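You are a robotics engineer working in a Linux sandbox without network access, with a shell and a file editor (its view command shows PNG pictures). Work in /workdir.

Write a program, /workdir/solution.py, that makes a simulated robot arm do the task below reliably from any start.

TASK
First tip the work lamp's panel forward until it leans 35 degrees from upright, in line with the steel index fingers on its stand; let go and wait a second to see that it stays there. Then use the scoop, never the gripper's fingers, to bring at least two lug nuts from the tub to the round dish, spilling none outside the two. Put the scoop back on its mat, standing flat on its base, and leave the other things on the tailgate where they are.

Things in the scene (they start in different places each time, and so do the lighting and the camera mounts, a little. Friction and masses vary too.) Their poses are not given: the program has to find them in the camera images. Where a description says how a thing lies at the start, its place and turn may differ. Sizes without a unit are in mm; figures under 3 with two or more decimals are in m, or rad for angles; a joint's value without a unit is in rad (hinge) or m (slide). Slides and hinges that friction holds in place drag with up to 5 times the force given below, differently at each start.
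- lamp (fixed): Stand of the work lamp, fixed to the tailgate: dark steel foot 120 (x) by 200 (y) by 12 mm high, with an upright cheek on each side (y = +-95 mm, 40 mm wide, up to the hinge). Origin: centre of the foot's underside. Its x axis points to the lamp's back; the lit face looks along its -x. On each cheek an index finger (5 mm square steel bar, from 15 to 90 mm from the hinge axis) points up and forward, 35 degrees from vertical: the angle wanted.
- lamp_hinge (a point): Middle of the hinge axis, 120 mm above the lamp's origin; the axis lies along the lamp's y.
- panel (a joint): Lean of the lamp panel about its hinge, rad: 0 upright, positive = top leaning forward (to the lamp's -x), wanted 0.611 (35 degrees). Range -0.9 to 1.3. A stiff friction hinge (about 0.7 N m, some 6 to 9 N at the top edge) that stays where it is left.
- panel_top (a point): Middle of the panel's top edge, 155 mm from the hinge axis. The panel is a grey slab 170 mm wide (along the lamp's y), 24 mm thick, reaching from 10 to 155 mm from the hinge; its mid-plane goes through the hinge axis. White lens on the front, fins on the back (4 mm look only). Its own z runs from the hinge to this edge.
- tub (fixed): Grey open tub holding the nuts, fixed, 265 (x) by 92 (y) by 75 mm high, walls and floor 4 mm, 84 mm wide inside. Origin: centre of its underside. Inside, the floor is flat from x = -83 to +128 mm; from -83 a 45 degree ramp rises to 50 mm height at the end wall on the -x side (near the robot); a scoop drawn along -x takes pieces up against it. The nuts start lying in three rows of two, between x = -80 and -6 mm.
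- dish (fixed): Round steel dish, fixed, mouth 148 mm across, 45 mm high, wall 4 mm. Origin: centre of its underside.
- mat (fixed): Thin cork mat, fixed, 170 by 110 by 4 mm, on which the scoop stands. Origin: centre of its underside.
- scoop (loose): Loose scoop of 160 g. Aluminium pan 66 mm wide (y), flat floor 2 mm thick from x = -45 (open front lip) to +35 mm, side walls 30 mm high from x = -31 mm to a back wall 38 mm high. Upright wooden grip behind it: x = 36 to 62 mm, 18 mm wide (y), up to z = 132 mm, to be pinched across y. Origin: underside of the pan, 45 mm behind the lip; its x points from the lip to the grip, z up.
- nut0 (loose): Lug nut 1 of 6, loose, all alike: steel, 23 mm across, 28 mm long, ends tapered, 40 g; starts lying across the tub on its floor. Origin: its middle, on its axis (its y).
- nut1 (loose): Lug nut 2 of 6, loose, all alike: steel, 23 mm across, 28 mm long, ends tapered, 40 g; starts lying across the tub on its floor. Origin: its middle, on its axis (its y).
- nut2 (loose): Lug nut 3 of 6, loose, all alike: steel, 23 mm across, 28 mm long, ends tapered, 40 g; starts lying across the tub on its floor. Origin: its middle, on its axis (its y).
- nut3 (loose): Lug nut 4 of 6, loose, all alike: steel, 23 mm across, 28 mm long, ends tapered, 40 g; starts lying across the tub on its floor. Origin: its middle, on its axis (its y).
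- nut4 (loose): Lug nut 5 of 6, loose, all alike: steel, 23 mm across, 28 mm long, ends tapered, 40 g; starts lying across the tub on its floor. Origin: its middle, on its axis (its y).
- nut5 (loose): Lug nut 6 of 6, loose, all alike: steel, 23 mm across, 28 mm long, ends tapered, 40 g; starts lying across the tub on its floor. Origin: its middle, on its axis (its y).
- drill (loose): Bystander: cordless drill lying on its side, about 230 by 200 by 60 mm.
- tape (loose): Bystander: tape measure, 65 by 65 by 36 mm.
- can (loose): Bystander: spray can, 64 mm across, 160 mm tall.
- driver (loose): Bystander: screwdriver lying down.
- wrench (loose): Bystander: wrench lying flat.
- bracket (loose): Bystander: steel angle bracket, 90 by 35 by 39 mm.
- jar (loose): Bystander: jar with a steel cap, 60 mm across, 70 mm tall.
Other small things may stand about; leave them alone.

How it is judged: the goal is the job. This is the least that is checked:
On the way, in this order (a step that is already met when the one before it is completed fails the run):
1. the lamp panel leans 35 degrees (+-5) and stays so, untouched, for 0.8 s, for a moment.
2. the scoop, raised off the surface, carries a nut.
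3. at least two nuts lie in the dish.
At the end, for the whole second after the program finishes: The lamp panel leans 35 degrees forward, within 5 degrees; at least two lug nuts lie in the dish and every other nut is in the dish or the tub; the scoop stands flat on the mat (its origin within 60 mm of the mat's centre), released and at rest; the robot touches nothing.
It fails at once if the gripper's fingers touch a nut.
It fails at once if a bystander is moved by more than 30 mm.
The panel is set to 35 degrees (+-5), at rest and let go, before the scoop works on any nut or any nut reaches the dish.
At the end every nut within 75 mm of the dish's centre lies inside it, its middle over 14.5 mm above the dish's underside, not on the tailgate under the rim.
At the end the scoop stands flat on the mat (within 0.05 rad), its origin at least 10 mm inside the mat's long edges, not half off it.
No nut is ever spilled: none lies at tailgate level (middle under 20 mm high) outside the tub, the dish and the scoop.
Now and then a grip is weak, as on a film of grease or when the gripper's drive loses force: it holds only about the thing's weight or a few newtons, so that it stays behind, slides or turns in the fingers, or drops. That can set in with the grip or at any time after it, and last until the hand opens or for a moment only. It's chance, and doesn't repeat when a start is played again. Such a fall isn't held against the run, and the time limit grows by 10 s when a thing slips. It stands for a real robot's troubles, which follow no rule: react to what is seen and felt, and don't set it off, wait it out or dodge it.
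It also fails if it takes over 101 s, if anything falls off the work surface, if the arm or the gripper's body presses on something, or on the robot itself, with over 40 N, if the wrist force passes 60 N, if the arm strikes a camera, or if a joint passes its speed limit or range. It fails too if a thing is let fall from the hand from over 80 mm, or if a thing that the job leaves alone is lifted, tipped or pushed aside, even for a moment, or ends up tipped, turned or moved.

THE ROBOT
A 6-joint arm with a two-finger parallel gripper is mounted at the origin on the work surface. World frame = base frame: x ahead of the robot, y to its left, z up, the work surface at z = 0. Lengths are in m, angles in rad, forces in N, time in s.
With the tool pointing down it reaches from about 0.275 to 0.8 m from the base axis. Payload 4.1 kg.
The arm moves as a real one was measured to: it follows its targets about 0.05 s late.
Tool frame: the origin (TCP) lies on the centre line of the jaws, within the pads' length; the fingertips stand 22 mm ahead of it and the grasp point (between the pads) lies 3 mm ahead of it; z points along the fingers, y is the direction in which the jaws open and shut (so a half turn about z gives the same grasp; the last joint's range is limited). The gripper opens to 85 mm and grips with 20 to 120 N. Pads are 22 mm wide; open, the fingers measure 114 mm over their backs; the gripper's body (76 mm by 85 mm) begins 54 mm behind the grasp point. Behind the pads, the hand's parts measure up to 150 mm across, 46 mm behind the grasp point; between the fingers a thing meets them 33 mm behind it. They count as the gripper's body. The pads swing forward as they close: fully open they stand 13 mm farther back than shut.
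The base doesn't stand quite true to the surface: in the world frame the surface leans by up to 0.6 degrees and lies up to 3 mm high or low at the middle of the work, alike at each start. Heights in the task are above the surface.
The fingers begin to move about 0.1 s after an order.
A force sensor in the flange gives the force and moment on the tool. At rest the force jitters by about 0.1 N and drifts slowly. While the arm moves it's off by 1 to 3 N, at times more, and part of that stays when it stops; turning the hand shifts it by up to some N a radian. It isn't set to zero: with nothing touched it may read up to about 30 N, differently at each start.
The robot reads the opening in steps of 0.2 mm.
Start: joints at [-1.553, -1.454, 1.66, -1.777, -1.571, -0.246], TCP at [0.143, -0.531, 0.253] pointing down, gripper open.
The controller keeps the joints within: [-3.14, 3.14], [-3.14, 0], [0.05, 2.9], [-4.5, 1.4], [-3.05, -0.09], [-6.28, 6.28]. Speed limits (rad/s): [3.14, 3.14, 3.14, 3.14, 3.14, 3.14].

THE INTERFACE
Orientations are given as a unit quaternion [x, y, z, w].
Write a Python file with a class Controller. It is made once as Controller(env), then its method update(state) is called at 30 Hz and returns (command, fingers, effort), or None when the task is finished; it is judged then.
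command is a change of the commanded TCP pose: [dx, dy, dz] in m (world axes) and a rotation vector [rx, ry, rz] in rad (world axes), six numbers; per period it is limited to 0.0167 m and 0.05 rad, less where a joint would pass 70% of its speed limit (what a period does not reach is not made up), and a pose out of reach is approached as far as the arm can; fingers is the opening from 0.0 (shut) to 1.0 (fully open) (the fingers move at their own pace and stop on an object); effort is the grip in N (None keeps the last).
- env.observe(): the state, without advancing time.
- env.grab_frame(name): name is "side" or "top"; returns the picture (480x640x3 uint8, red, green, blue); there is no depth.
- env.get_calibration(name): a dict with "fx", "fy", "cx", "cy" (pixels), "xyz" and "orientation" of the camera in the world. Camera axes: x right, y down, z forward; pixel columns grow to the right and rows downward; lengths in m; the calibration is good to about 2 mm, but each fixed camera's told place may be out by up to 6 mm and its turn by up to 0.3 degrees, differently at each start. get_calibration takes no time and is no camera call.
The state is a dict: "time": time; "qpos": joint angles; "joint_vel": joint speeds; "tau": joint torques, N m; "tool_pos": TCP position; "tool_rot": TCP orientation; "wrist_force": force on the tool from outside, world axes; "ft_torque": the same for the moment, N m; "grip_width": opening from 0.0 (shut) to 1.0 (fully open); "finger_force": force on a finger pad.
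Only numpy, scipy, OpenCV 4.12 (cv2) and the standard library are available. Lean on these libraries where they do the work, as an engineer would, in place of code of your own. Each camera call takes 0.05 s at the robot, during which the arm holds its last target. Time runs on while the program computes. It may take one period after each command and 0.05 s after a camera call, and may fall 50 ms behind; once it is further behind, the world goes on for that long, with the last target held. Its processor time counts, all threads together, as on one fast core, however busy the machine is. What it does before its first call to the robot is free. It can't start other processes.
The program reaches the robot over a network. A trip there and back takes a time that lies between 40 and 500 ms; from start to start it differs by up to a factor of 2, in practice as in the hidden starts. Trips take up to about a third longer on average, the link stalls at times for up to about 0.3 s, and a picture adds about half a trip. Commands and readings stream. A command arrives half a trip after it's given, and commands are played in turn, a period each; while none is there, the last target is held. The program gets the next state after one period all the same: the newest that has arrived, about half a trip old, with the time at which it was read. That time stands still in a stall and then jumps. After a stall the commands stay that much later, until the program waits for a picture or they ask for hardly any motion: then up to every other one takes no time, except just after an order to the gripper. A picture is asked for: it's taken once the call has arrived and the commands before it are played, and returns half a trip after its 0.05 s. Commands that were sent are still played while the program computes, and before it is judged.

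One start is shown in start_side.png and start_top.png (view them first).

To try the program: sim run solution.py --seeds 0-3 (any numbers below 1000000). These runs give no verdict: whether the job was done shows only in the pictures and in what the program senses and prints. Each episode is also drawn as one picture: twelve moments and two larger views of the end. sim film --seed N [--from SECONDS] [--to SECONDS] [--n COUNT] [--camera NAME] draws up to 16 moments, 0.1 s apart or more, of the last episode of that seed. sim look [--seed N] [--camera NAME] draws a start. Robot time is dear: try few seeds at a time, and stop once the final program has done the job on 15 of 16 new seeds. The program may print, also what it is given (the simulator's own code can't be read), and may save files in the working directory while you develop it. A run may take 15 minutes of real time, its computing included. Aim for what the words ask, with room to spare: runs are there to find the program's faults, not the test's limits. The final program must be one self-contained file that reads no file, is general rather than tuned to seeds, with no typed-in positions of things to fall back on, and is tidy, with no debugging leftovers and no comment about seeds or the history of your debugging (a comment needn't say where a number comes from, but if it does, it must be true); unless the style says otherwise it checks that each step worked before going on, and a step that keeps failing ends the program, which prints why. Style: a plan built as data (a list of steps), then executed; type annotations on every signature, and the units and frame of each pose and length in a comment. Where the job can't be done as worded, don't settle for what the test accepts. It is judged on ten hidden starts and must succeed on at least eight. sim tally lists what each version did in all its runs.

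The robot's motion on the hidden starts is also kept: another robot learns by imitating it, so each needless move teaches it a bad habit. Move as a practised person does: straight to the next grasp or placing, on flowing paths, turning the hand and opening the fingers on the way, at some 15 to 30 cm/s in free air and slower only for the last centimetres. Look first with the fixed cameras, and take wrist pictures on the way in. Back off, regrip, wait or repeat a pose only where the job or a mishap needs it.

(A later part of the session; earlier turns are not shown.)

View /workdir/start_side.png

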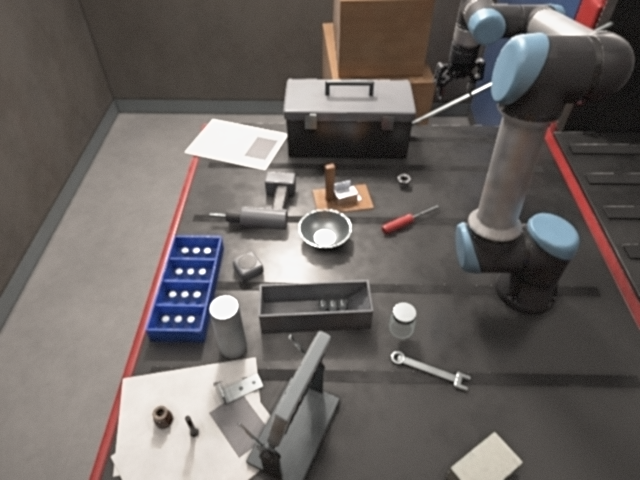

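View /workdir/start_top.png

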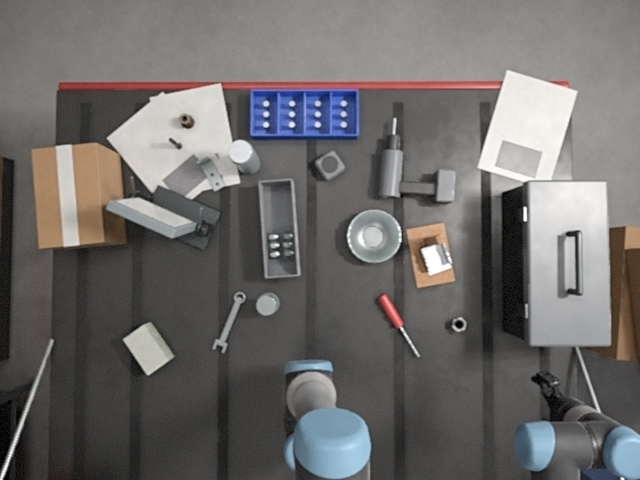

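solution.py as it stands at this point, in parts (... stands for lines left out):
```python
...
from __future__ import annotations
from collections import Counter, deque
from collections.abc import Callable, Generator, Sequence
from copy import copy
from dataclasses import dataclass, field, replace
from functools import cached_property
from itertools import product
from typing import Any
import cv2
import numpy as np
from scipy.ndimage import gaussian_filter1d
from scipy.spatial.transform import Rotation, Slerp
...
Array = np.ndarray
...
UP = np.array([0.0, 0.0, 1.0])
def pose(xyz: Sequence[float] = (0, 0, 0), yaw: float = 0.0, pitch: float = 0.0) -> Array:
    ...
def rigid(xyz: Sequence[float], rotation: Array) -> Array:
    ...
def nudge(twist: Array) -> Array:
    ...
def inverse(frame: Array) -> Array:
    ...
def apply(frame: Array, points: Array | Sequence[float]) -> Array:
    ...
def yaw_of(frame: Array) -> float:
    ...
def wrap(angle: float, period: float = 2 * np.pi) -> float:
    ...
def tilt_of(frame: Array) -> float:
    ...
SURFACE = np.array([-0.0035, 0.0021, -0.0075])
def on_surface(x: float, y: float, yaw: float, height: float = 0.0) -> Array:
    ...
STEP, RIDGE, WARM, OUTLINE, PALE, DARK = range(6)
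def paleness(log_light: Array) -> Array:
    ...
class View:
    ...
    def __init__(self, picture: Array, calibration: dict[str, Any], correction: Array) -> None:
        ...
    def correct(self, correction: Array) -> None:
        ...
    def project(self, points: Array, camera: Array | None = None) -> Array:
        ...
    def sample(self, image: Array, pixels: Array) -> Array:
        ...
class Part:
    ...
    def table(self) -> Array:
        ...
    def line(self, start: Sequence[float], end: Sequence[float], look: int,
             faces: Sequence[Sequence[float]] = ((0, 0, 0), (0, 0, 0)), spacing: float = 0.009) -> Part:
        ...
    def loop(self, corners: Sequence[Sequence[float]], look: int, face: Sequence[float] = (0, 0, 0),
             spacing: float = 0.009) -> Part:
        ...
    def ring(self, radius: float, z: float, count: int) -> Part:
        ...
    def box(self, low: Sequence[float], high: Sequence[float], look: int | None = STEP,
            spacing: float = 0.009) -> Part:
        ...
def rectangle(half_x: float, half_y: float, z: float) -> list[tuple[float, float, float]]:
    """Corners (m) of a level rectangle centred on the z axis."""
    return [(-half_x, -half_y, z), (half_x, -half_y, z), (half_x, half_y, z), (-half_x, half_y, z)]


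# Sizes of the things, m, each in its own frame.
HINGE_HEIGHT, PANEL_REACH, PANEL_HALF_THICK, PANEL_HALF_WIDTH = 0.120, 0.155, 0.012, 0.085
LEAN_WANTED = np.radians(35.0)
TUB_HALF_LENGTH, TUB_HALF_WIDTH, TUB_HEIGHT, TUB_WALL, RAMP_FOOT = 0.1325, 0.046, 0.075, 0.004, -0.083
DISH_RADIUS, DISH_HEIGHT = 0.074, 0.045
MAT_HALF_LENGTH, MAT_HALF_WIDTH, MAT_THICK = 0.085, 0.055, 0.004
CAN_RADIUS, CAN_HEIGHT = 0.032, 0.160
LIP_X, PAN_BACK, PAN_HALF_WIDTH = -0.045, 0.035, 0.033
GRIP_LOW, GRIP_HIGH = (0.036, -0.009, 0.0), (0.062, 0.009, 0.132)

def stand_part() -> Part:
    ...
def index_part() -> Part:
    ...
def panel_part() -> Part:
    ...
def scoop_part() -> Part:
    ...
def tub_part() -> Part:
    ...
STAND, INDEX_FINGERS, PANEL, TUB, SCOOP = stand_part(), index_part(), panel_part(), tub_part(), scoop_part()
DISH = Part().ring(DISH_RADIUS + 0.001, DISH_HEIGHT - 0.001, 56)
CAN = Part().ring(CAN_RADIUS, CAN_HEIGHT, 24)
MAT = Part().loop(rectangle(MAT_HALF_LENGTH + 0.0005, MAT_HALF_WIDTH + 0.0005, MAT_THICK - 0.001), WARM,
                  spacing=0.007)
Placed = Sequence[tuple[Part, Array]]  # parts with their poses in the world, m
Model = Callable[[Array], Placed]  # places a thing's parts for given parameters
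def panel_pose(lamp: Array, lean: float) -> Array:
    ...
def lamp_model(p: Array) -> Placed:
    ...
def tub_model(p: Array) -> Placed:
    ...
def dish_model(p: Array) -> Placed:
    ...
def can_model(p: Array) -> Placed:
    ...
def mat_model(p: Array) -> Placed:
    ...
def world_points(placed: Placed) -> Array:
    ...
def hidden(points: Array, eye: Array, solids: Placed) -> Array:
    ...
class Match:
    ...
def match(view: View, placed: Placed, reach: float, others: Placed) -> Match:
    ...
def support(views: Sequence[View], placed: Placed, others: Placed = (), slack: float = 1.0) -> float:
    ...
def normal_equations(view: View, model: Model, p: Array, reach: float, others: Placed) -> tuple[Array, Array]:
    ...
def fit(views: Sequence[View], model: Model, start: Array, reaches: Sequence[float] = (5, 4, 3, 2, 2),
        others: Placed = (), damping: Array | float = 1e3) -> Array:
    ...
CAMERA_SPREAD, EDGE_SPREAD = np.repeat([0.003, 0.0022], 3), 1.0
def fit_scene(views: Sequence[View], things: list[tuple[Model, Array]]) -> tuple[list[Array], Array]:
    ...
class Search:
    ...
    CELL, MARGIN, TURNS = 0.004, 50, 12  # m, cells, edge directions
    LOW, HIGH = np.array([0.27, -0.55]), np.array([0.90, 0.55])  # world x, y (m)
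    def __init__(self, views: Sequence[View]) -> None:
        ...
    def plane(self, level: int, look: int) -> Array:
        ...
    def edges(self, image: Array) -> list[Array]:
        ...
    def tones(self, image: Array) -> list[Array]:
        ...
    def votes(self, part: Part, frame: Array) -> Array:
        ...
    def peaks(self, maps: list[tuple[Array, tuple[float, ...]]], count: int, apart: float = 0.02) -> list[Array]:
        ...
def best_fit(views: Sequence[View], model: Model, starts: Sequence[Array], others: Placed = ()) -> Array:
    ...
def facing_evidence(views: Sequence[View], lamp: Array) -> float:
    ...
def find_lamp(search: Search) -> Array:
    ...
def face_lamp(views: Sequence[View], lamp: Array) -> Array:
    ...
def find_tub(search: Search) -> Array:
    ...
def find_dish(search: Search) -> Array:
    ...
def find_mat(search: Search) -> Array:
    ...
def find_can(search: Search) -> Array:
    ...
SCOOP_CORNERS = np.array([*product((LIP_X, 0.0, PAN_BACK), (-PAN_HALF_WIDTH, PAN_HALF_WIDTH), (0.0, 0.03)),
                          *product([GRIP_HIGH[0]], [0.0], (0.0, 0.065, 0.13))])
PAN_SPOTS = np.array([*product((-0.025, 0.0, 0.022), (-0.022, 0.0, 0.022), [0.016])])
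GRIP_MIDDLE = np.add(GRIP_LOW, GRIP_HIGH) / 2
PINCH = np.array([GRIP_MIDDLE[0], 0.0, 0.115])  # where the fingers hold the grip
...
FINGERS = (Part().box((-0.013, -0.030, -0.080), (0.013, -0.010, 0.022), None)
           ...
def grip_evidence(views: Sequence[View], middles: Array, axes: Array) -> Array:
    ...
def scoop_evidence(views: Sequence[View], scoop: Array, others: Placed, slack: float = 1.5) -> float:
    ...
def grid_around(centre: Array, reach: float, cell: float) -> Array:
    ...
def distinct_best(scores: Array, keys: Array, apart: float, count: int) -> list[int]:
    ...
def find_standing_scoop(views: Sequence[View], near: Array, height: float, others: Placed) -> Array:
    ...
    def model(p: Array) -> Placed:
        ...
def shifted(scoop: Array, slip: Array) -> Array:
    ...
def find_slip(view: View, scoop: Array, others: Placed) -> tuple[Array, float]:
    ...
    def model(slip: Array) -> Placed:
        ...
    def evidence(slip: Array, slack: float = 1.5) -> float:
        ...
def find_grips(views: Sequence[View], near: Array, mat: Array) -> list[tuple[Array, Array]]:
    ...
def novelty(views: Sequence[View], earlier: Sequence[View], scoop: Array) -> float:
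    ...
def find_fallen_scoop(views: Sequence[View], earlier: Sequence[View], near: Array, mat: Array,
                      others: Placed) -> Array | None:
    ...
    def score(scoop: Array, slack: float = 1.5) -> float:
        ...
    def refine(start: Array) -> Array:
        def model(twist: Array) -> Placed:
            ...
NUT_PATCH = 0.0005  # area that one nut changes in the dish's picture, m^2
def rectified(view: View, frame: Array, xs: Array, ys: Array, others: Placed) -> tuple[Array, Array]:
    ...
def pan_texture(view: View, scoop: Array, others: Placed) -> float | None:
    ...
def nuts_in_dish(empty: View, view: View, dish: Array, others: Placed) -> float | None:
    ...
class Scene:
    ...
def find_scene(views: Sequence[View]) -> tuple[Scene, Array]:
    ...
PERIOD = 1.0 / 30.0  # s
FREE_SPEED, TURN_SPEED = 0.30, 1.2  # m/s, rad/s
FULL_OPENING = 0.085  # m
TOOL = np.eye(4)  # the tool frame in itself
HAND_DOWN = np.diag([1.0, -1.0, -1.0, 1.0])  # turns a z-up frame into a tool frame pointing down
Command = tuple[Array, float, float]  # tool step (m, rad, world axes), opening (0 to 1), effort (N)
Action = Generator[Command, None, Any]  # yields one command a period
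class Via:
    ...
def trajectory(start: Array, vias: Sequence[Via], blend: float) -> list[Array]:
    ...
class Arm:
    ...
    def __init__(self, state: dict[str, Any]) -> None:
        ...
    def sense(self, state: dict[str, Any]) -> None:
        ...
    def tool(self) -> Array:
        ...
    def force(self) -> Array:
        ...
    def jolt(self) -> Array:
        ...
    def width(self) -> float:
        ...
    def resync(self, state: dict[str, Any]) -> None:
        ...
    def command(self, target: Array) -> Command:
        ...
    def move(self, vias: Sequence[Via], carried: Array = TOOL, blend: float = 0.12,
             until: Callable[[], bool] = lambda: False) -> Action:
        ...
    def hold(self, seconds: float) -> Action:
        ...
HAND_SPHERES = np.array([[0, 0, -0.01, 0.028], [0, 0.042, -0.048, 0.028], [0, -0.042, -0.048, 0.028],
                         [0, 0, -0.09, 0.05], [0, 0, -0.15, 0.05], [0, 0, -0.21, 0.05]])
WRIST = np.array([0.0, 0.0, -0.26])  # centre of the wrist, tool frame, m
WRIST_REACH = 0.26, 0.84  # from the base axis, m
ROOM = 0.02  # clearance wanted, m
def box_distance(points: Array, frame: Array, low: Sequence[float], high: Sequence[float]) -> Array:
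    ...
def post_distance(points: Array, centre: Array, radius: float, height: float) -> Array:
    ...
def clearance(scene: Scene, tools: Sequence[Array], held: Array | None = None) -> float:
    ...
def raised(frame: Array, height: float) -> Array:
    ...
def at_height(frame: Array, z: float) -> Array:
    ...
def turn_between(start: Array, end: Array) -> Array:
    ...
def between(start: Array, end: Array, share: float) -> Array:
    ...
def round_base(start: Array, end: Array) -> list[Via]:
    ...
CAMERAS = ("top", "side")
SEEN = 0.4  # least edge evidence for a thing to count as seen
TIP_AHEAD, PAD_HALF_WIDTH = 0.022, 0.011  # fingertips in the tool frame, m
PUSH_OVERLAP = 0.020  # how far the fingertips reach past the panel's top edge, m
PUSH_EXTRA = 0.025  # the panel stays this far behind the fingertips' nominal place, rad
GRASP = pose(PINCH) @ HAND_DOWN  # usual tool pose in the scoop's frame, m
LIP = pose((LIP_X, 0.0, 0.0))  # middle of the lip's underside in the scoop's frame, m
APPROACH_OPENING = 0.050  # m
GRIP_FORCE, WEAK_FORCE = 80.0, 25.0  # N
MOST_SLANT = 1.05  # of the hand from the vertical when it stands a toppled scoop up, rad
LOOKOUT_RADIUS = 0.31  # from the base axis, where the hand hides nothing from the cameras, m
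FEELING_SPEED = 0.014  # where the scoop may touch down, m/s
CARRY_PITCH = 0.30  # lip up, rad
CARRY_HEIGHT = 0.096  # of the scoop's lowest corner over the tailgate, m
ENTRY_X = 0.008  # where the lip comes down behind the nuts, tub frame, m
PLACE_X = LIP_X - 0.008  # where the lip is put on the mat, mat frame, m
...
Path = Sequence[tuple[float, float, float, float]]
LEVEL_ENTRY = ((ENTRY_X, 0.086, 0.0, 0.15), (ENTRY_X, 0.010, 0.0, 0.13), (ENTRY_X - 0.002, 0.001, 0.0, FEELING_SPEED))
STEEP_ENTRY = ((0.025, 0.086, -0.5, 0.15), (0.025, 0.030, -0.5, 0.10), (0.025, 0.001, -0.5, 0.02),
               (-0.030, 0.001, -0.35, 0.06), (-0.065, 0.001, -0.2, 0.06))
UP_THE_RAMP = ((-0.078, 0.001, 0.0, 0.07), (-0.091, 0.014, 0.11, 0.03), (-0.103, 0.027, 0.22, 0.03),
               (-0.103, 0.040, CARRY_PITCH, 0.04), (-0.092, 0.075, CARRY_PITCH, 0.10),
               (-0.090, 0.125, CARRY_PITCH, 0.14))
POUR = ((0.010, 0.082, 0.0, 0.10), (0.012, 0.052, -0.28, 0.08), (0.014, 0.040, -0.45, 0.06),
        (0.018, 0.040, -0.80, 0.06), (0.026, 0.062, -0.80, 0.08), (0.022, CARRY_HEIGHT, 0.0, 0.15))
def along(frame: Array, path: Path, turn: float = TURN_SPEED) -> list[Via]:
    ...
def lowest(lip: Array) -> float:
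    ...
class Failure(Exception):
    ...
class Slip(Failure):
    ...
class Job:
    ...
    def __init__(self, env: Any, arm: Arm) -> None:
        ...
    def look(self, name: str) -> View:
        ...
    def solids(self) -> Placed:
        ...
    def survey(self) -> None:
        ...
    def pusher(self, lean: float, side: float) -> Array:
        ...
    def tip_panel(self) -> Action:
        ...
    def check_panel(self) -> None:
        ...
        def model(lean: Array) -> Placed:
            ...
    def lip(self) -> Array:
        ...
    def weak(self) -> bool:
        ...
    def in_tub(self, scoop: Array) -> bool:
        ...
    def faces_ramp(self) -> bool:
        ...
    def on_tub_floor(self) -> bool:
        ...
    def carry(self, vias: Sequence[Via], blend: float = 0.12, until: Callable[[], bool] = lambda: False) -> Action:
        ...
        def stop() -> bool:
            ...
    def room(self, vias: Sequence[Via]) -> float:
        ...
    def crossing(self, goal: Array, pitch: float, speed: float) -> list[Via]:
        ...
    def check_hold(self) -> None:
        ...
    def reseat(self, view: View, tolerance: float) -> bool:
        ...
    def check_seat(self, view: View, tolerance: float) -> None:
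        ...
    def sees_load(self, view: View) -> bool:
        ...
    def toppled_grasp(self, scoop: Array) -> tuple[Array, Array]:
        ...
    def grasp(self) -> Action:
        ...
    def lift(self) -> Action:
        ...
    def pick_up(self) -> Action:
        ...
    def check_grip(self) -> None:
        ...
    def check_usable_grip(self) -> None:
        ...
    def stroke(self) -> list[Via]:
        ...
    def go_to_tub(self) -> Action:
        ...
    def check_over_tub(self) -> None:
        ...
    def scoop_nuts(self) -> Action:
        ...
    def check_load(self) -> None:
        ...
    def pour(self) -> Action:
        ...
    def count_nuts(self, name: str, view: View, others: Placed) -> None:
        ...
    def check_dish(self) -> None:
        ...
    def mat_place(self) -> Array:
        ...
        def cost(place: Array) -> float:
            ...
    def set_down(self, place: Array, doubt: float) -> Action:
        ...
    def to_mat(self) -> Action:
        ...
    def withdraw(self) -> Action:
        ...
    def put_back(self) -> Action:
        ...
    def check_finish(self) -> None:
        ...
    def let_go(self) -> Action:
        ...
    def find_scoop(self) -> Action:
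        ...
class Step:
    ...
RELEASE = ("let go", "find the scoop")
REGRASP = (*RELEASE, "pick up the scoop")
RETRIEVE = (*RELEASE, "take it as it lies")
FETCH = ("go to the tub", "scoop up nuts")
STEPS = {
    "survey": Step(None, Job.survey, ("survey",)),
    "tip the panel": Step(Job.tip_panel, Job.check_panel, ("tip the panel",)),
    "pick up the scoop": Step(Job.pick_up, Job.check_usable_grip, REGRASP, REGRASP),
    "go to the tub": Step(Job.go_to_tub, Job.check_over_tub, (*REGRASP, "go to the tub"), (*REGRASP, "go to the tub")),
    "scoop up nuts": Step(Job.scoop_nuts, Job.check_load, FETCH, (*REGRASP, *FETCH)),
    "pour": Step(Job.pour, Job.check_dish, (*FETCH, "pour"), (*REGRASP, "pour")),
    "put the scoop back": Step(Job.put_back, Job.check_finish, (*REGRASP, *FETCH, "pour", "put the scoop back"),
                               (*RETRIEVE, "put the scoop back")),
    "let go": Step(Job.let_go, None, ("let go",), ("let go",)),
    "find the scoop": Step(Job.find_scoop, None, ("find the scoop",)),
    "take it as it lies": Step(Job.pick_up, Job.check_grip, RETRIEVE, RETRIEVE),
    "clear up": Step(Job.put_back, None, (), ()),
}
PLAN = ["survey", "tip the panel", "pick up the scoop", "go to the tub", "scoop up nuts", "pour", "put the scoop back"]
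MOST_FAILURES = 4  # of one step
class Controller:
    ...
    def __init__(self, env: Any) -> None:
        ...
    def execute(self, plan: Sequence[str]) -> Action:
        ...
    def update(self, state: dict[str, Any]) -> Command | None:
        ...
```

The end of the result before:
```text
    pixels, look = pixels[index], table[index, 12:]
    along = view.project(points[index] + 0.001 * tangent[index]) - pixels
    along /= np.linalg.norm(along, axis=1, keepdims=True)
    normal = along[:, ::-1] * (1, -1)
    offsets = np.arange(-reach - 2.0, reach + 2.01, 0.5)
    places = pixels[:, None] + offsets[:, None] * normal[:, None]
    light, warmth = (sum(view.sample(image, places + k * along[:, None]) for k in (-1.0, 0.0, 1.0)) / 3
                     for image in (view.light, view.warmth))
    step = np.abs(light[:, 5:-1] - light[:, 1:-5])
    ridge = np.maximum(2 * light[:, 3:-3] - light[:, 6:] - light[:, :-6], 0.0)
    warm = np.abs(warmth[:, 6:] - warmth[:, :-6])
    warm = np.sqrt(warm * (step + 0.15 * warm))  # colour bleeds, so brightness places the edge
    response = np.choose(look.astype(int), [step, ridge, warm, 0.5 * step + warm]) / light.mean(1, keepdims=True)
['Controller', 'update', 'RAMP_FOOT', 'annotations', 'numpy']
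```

```bash
cd /workdir/dev; sed -i 's/TUB_WALL, RAMP_FOOT = 0.1325, 0.046, 0.075, 0.004, -0.083/TUB_WALL = 0.1325, 0.046, 0.075, 0.004/' p2_vision.py; cat p0_head.py p1_geom.py p2_vision.py p3_arm.py p4_task.py > ../solution.py; cd ..; sim run solution.py --seeds 100-103
```

```text
seed 100: ran (32.82 s, 1.52 s of it while the program computed)
  peaks (forces smoothed over 0.04 s; joint_speed as a share of its limit): {'wrist_N': 8.67, 'joint_speed': 0.36}
  printed:
    the panel leans 35.0 degrees
    about 2.9 nuts lie in the dish
seed 101: ran (38.04 s, 1.89 s of it while the program computed)
  peaks (forces smoothed over 0.04 s; joint_speed as a share of its limit): {'wrist_N': 8.0, 'joint_speed': 0.33}
  printed:
    the panel leans 36.2 degrees
    about 3.4 nuts lie in the dish
seed 102: ran (36.05 s, 1.62 s of it while the program computed)
  peaks (forces smoothed over 0.04 s; joint_speed as a share of its limit): {'wrist_N': 8.08, 'joint_speed': 0.33}
  printed:
    the panel leans 35.3 degrees
    about 6.4 nuts lie in the dish
seed 103: ran (38.23 s, 1.62 s of it while the program computed)
  peaks (forces smoothed over 0.04 s; joint_speed as a share of its limit): {'wrist_N': 10.68, 'joint_speed': 0.28}
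  printed:
    the panel leans 33.9 degrees
    16.6 s, go to the tub: the scoop has moved in the fingers
    about 3.5 nuts lie in the dish
seed 100 drawn, picture: /workdir/pics/film_53_100.png
seed 101 drawn, picture: /workdir/pics/film_53_101.png
seed 102 drawn, picture: /workdir/pics/film_53_102.png
seed 103 drawn, picture: /workdir/pics/film_53_103.png
4 run
```

View /workdir/pics/film_53_100.png

View /workdir/pics/film_53_101.png

View /workdir/pics/film_53_102.png

View /workdir/pics/film_53_103.png

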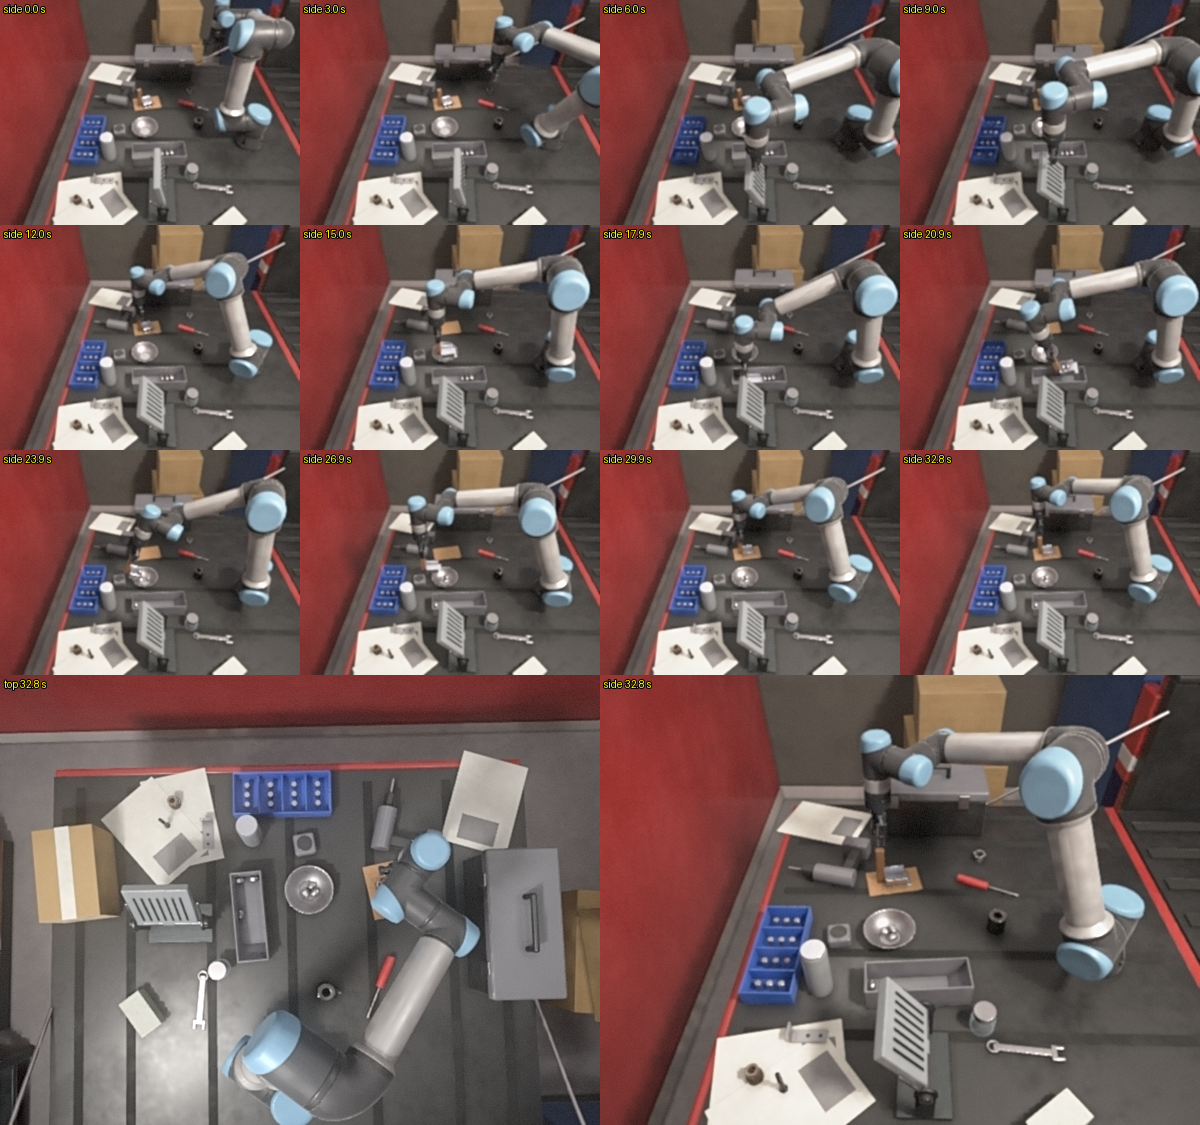

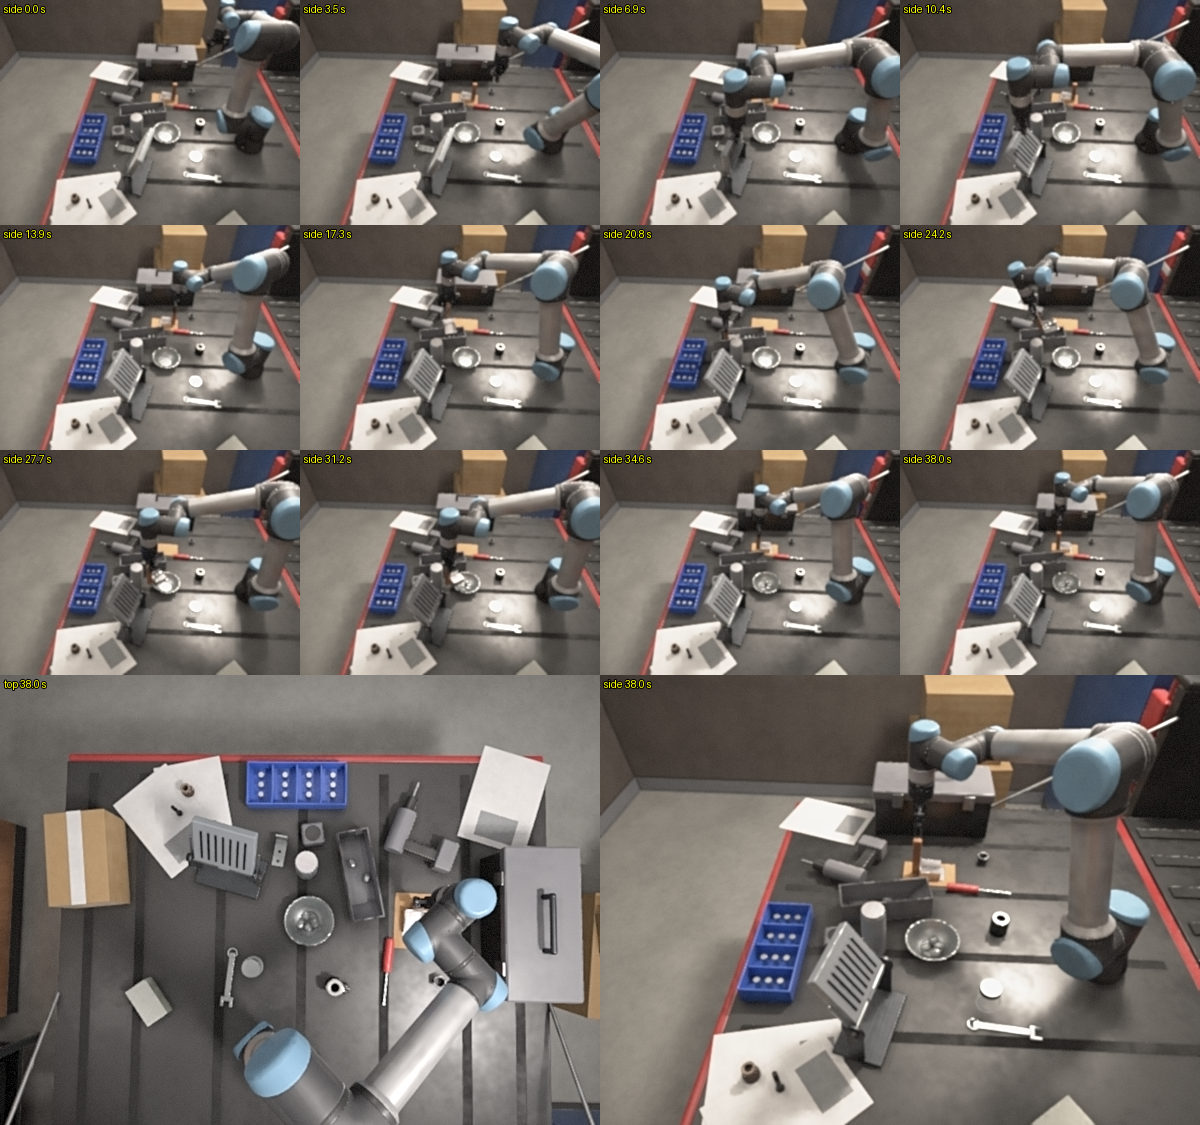

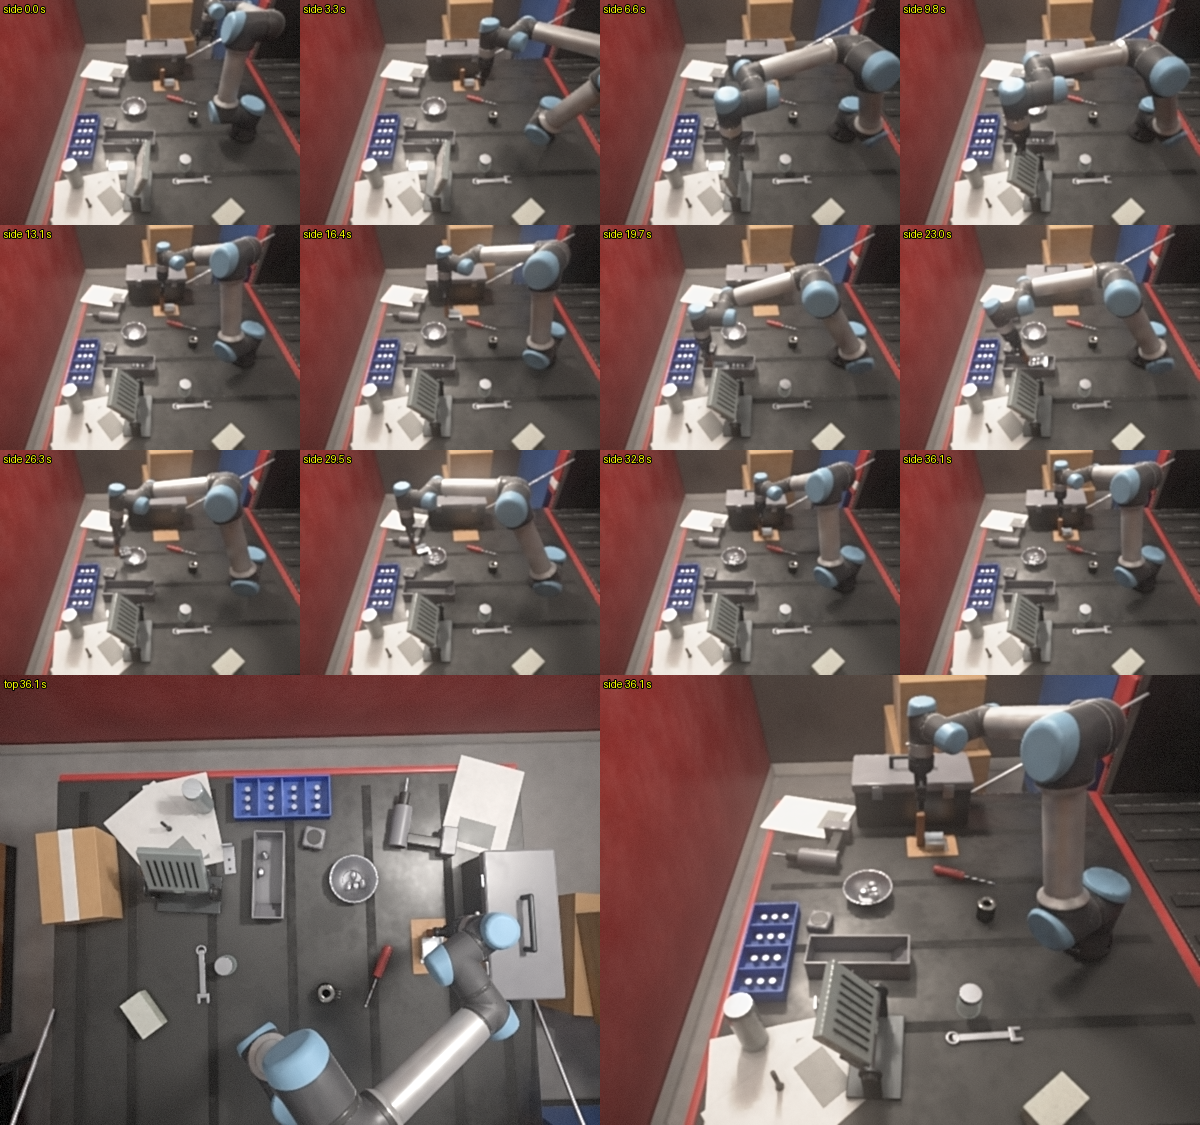

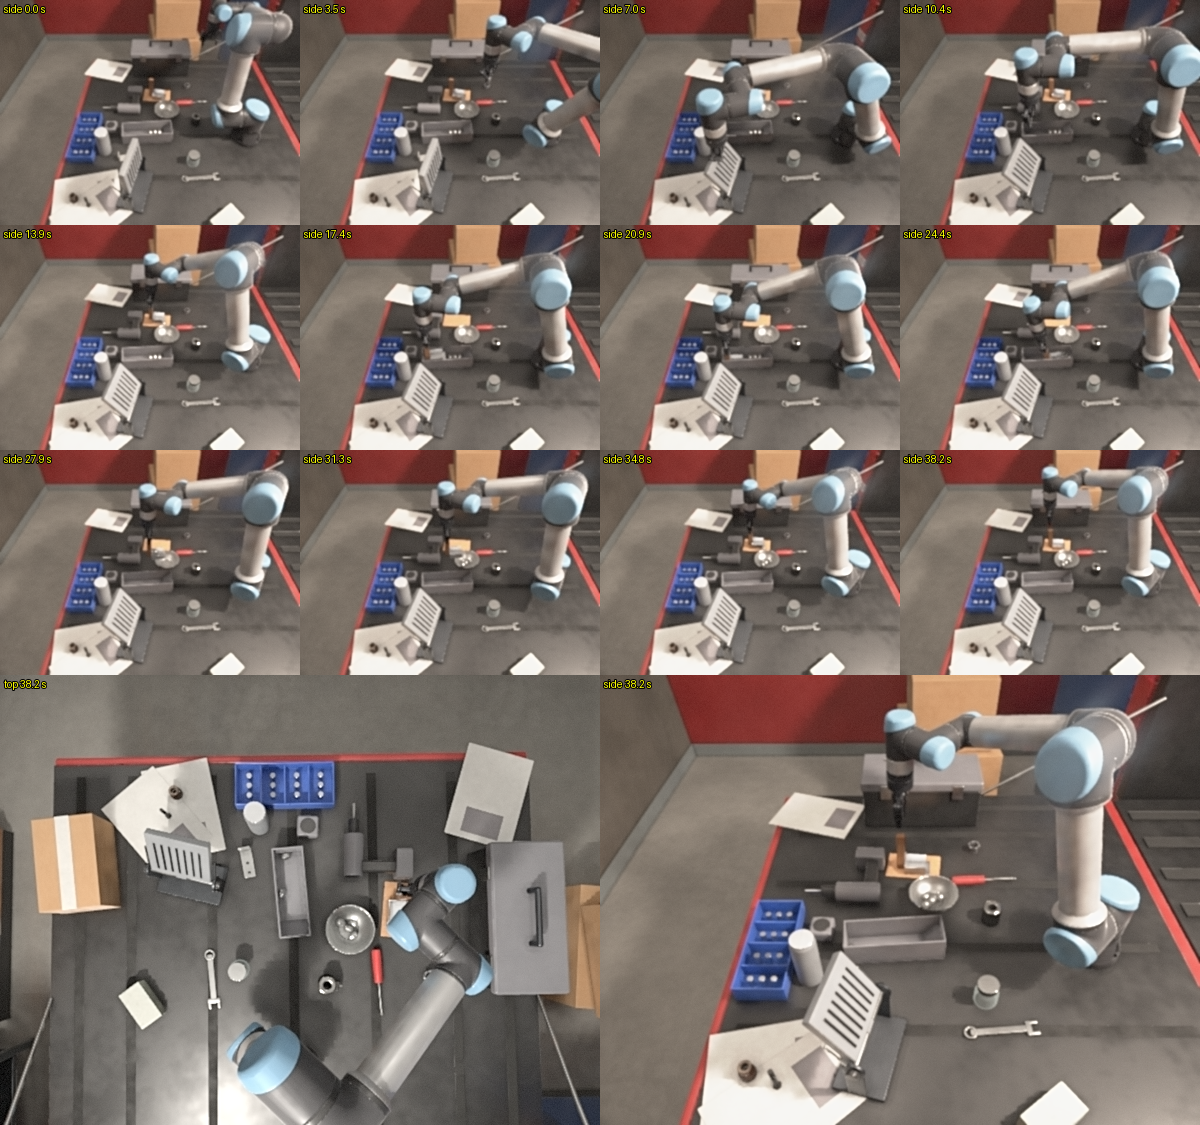

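```bash
cd /workdir; sim film --seed 103 --from 13.6 --to 21 --n 12 --camera side
```

```text
picture: /workdir/pics/part_2_103.png
```

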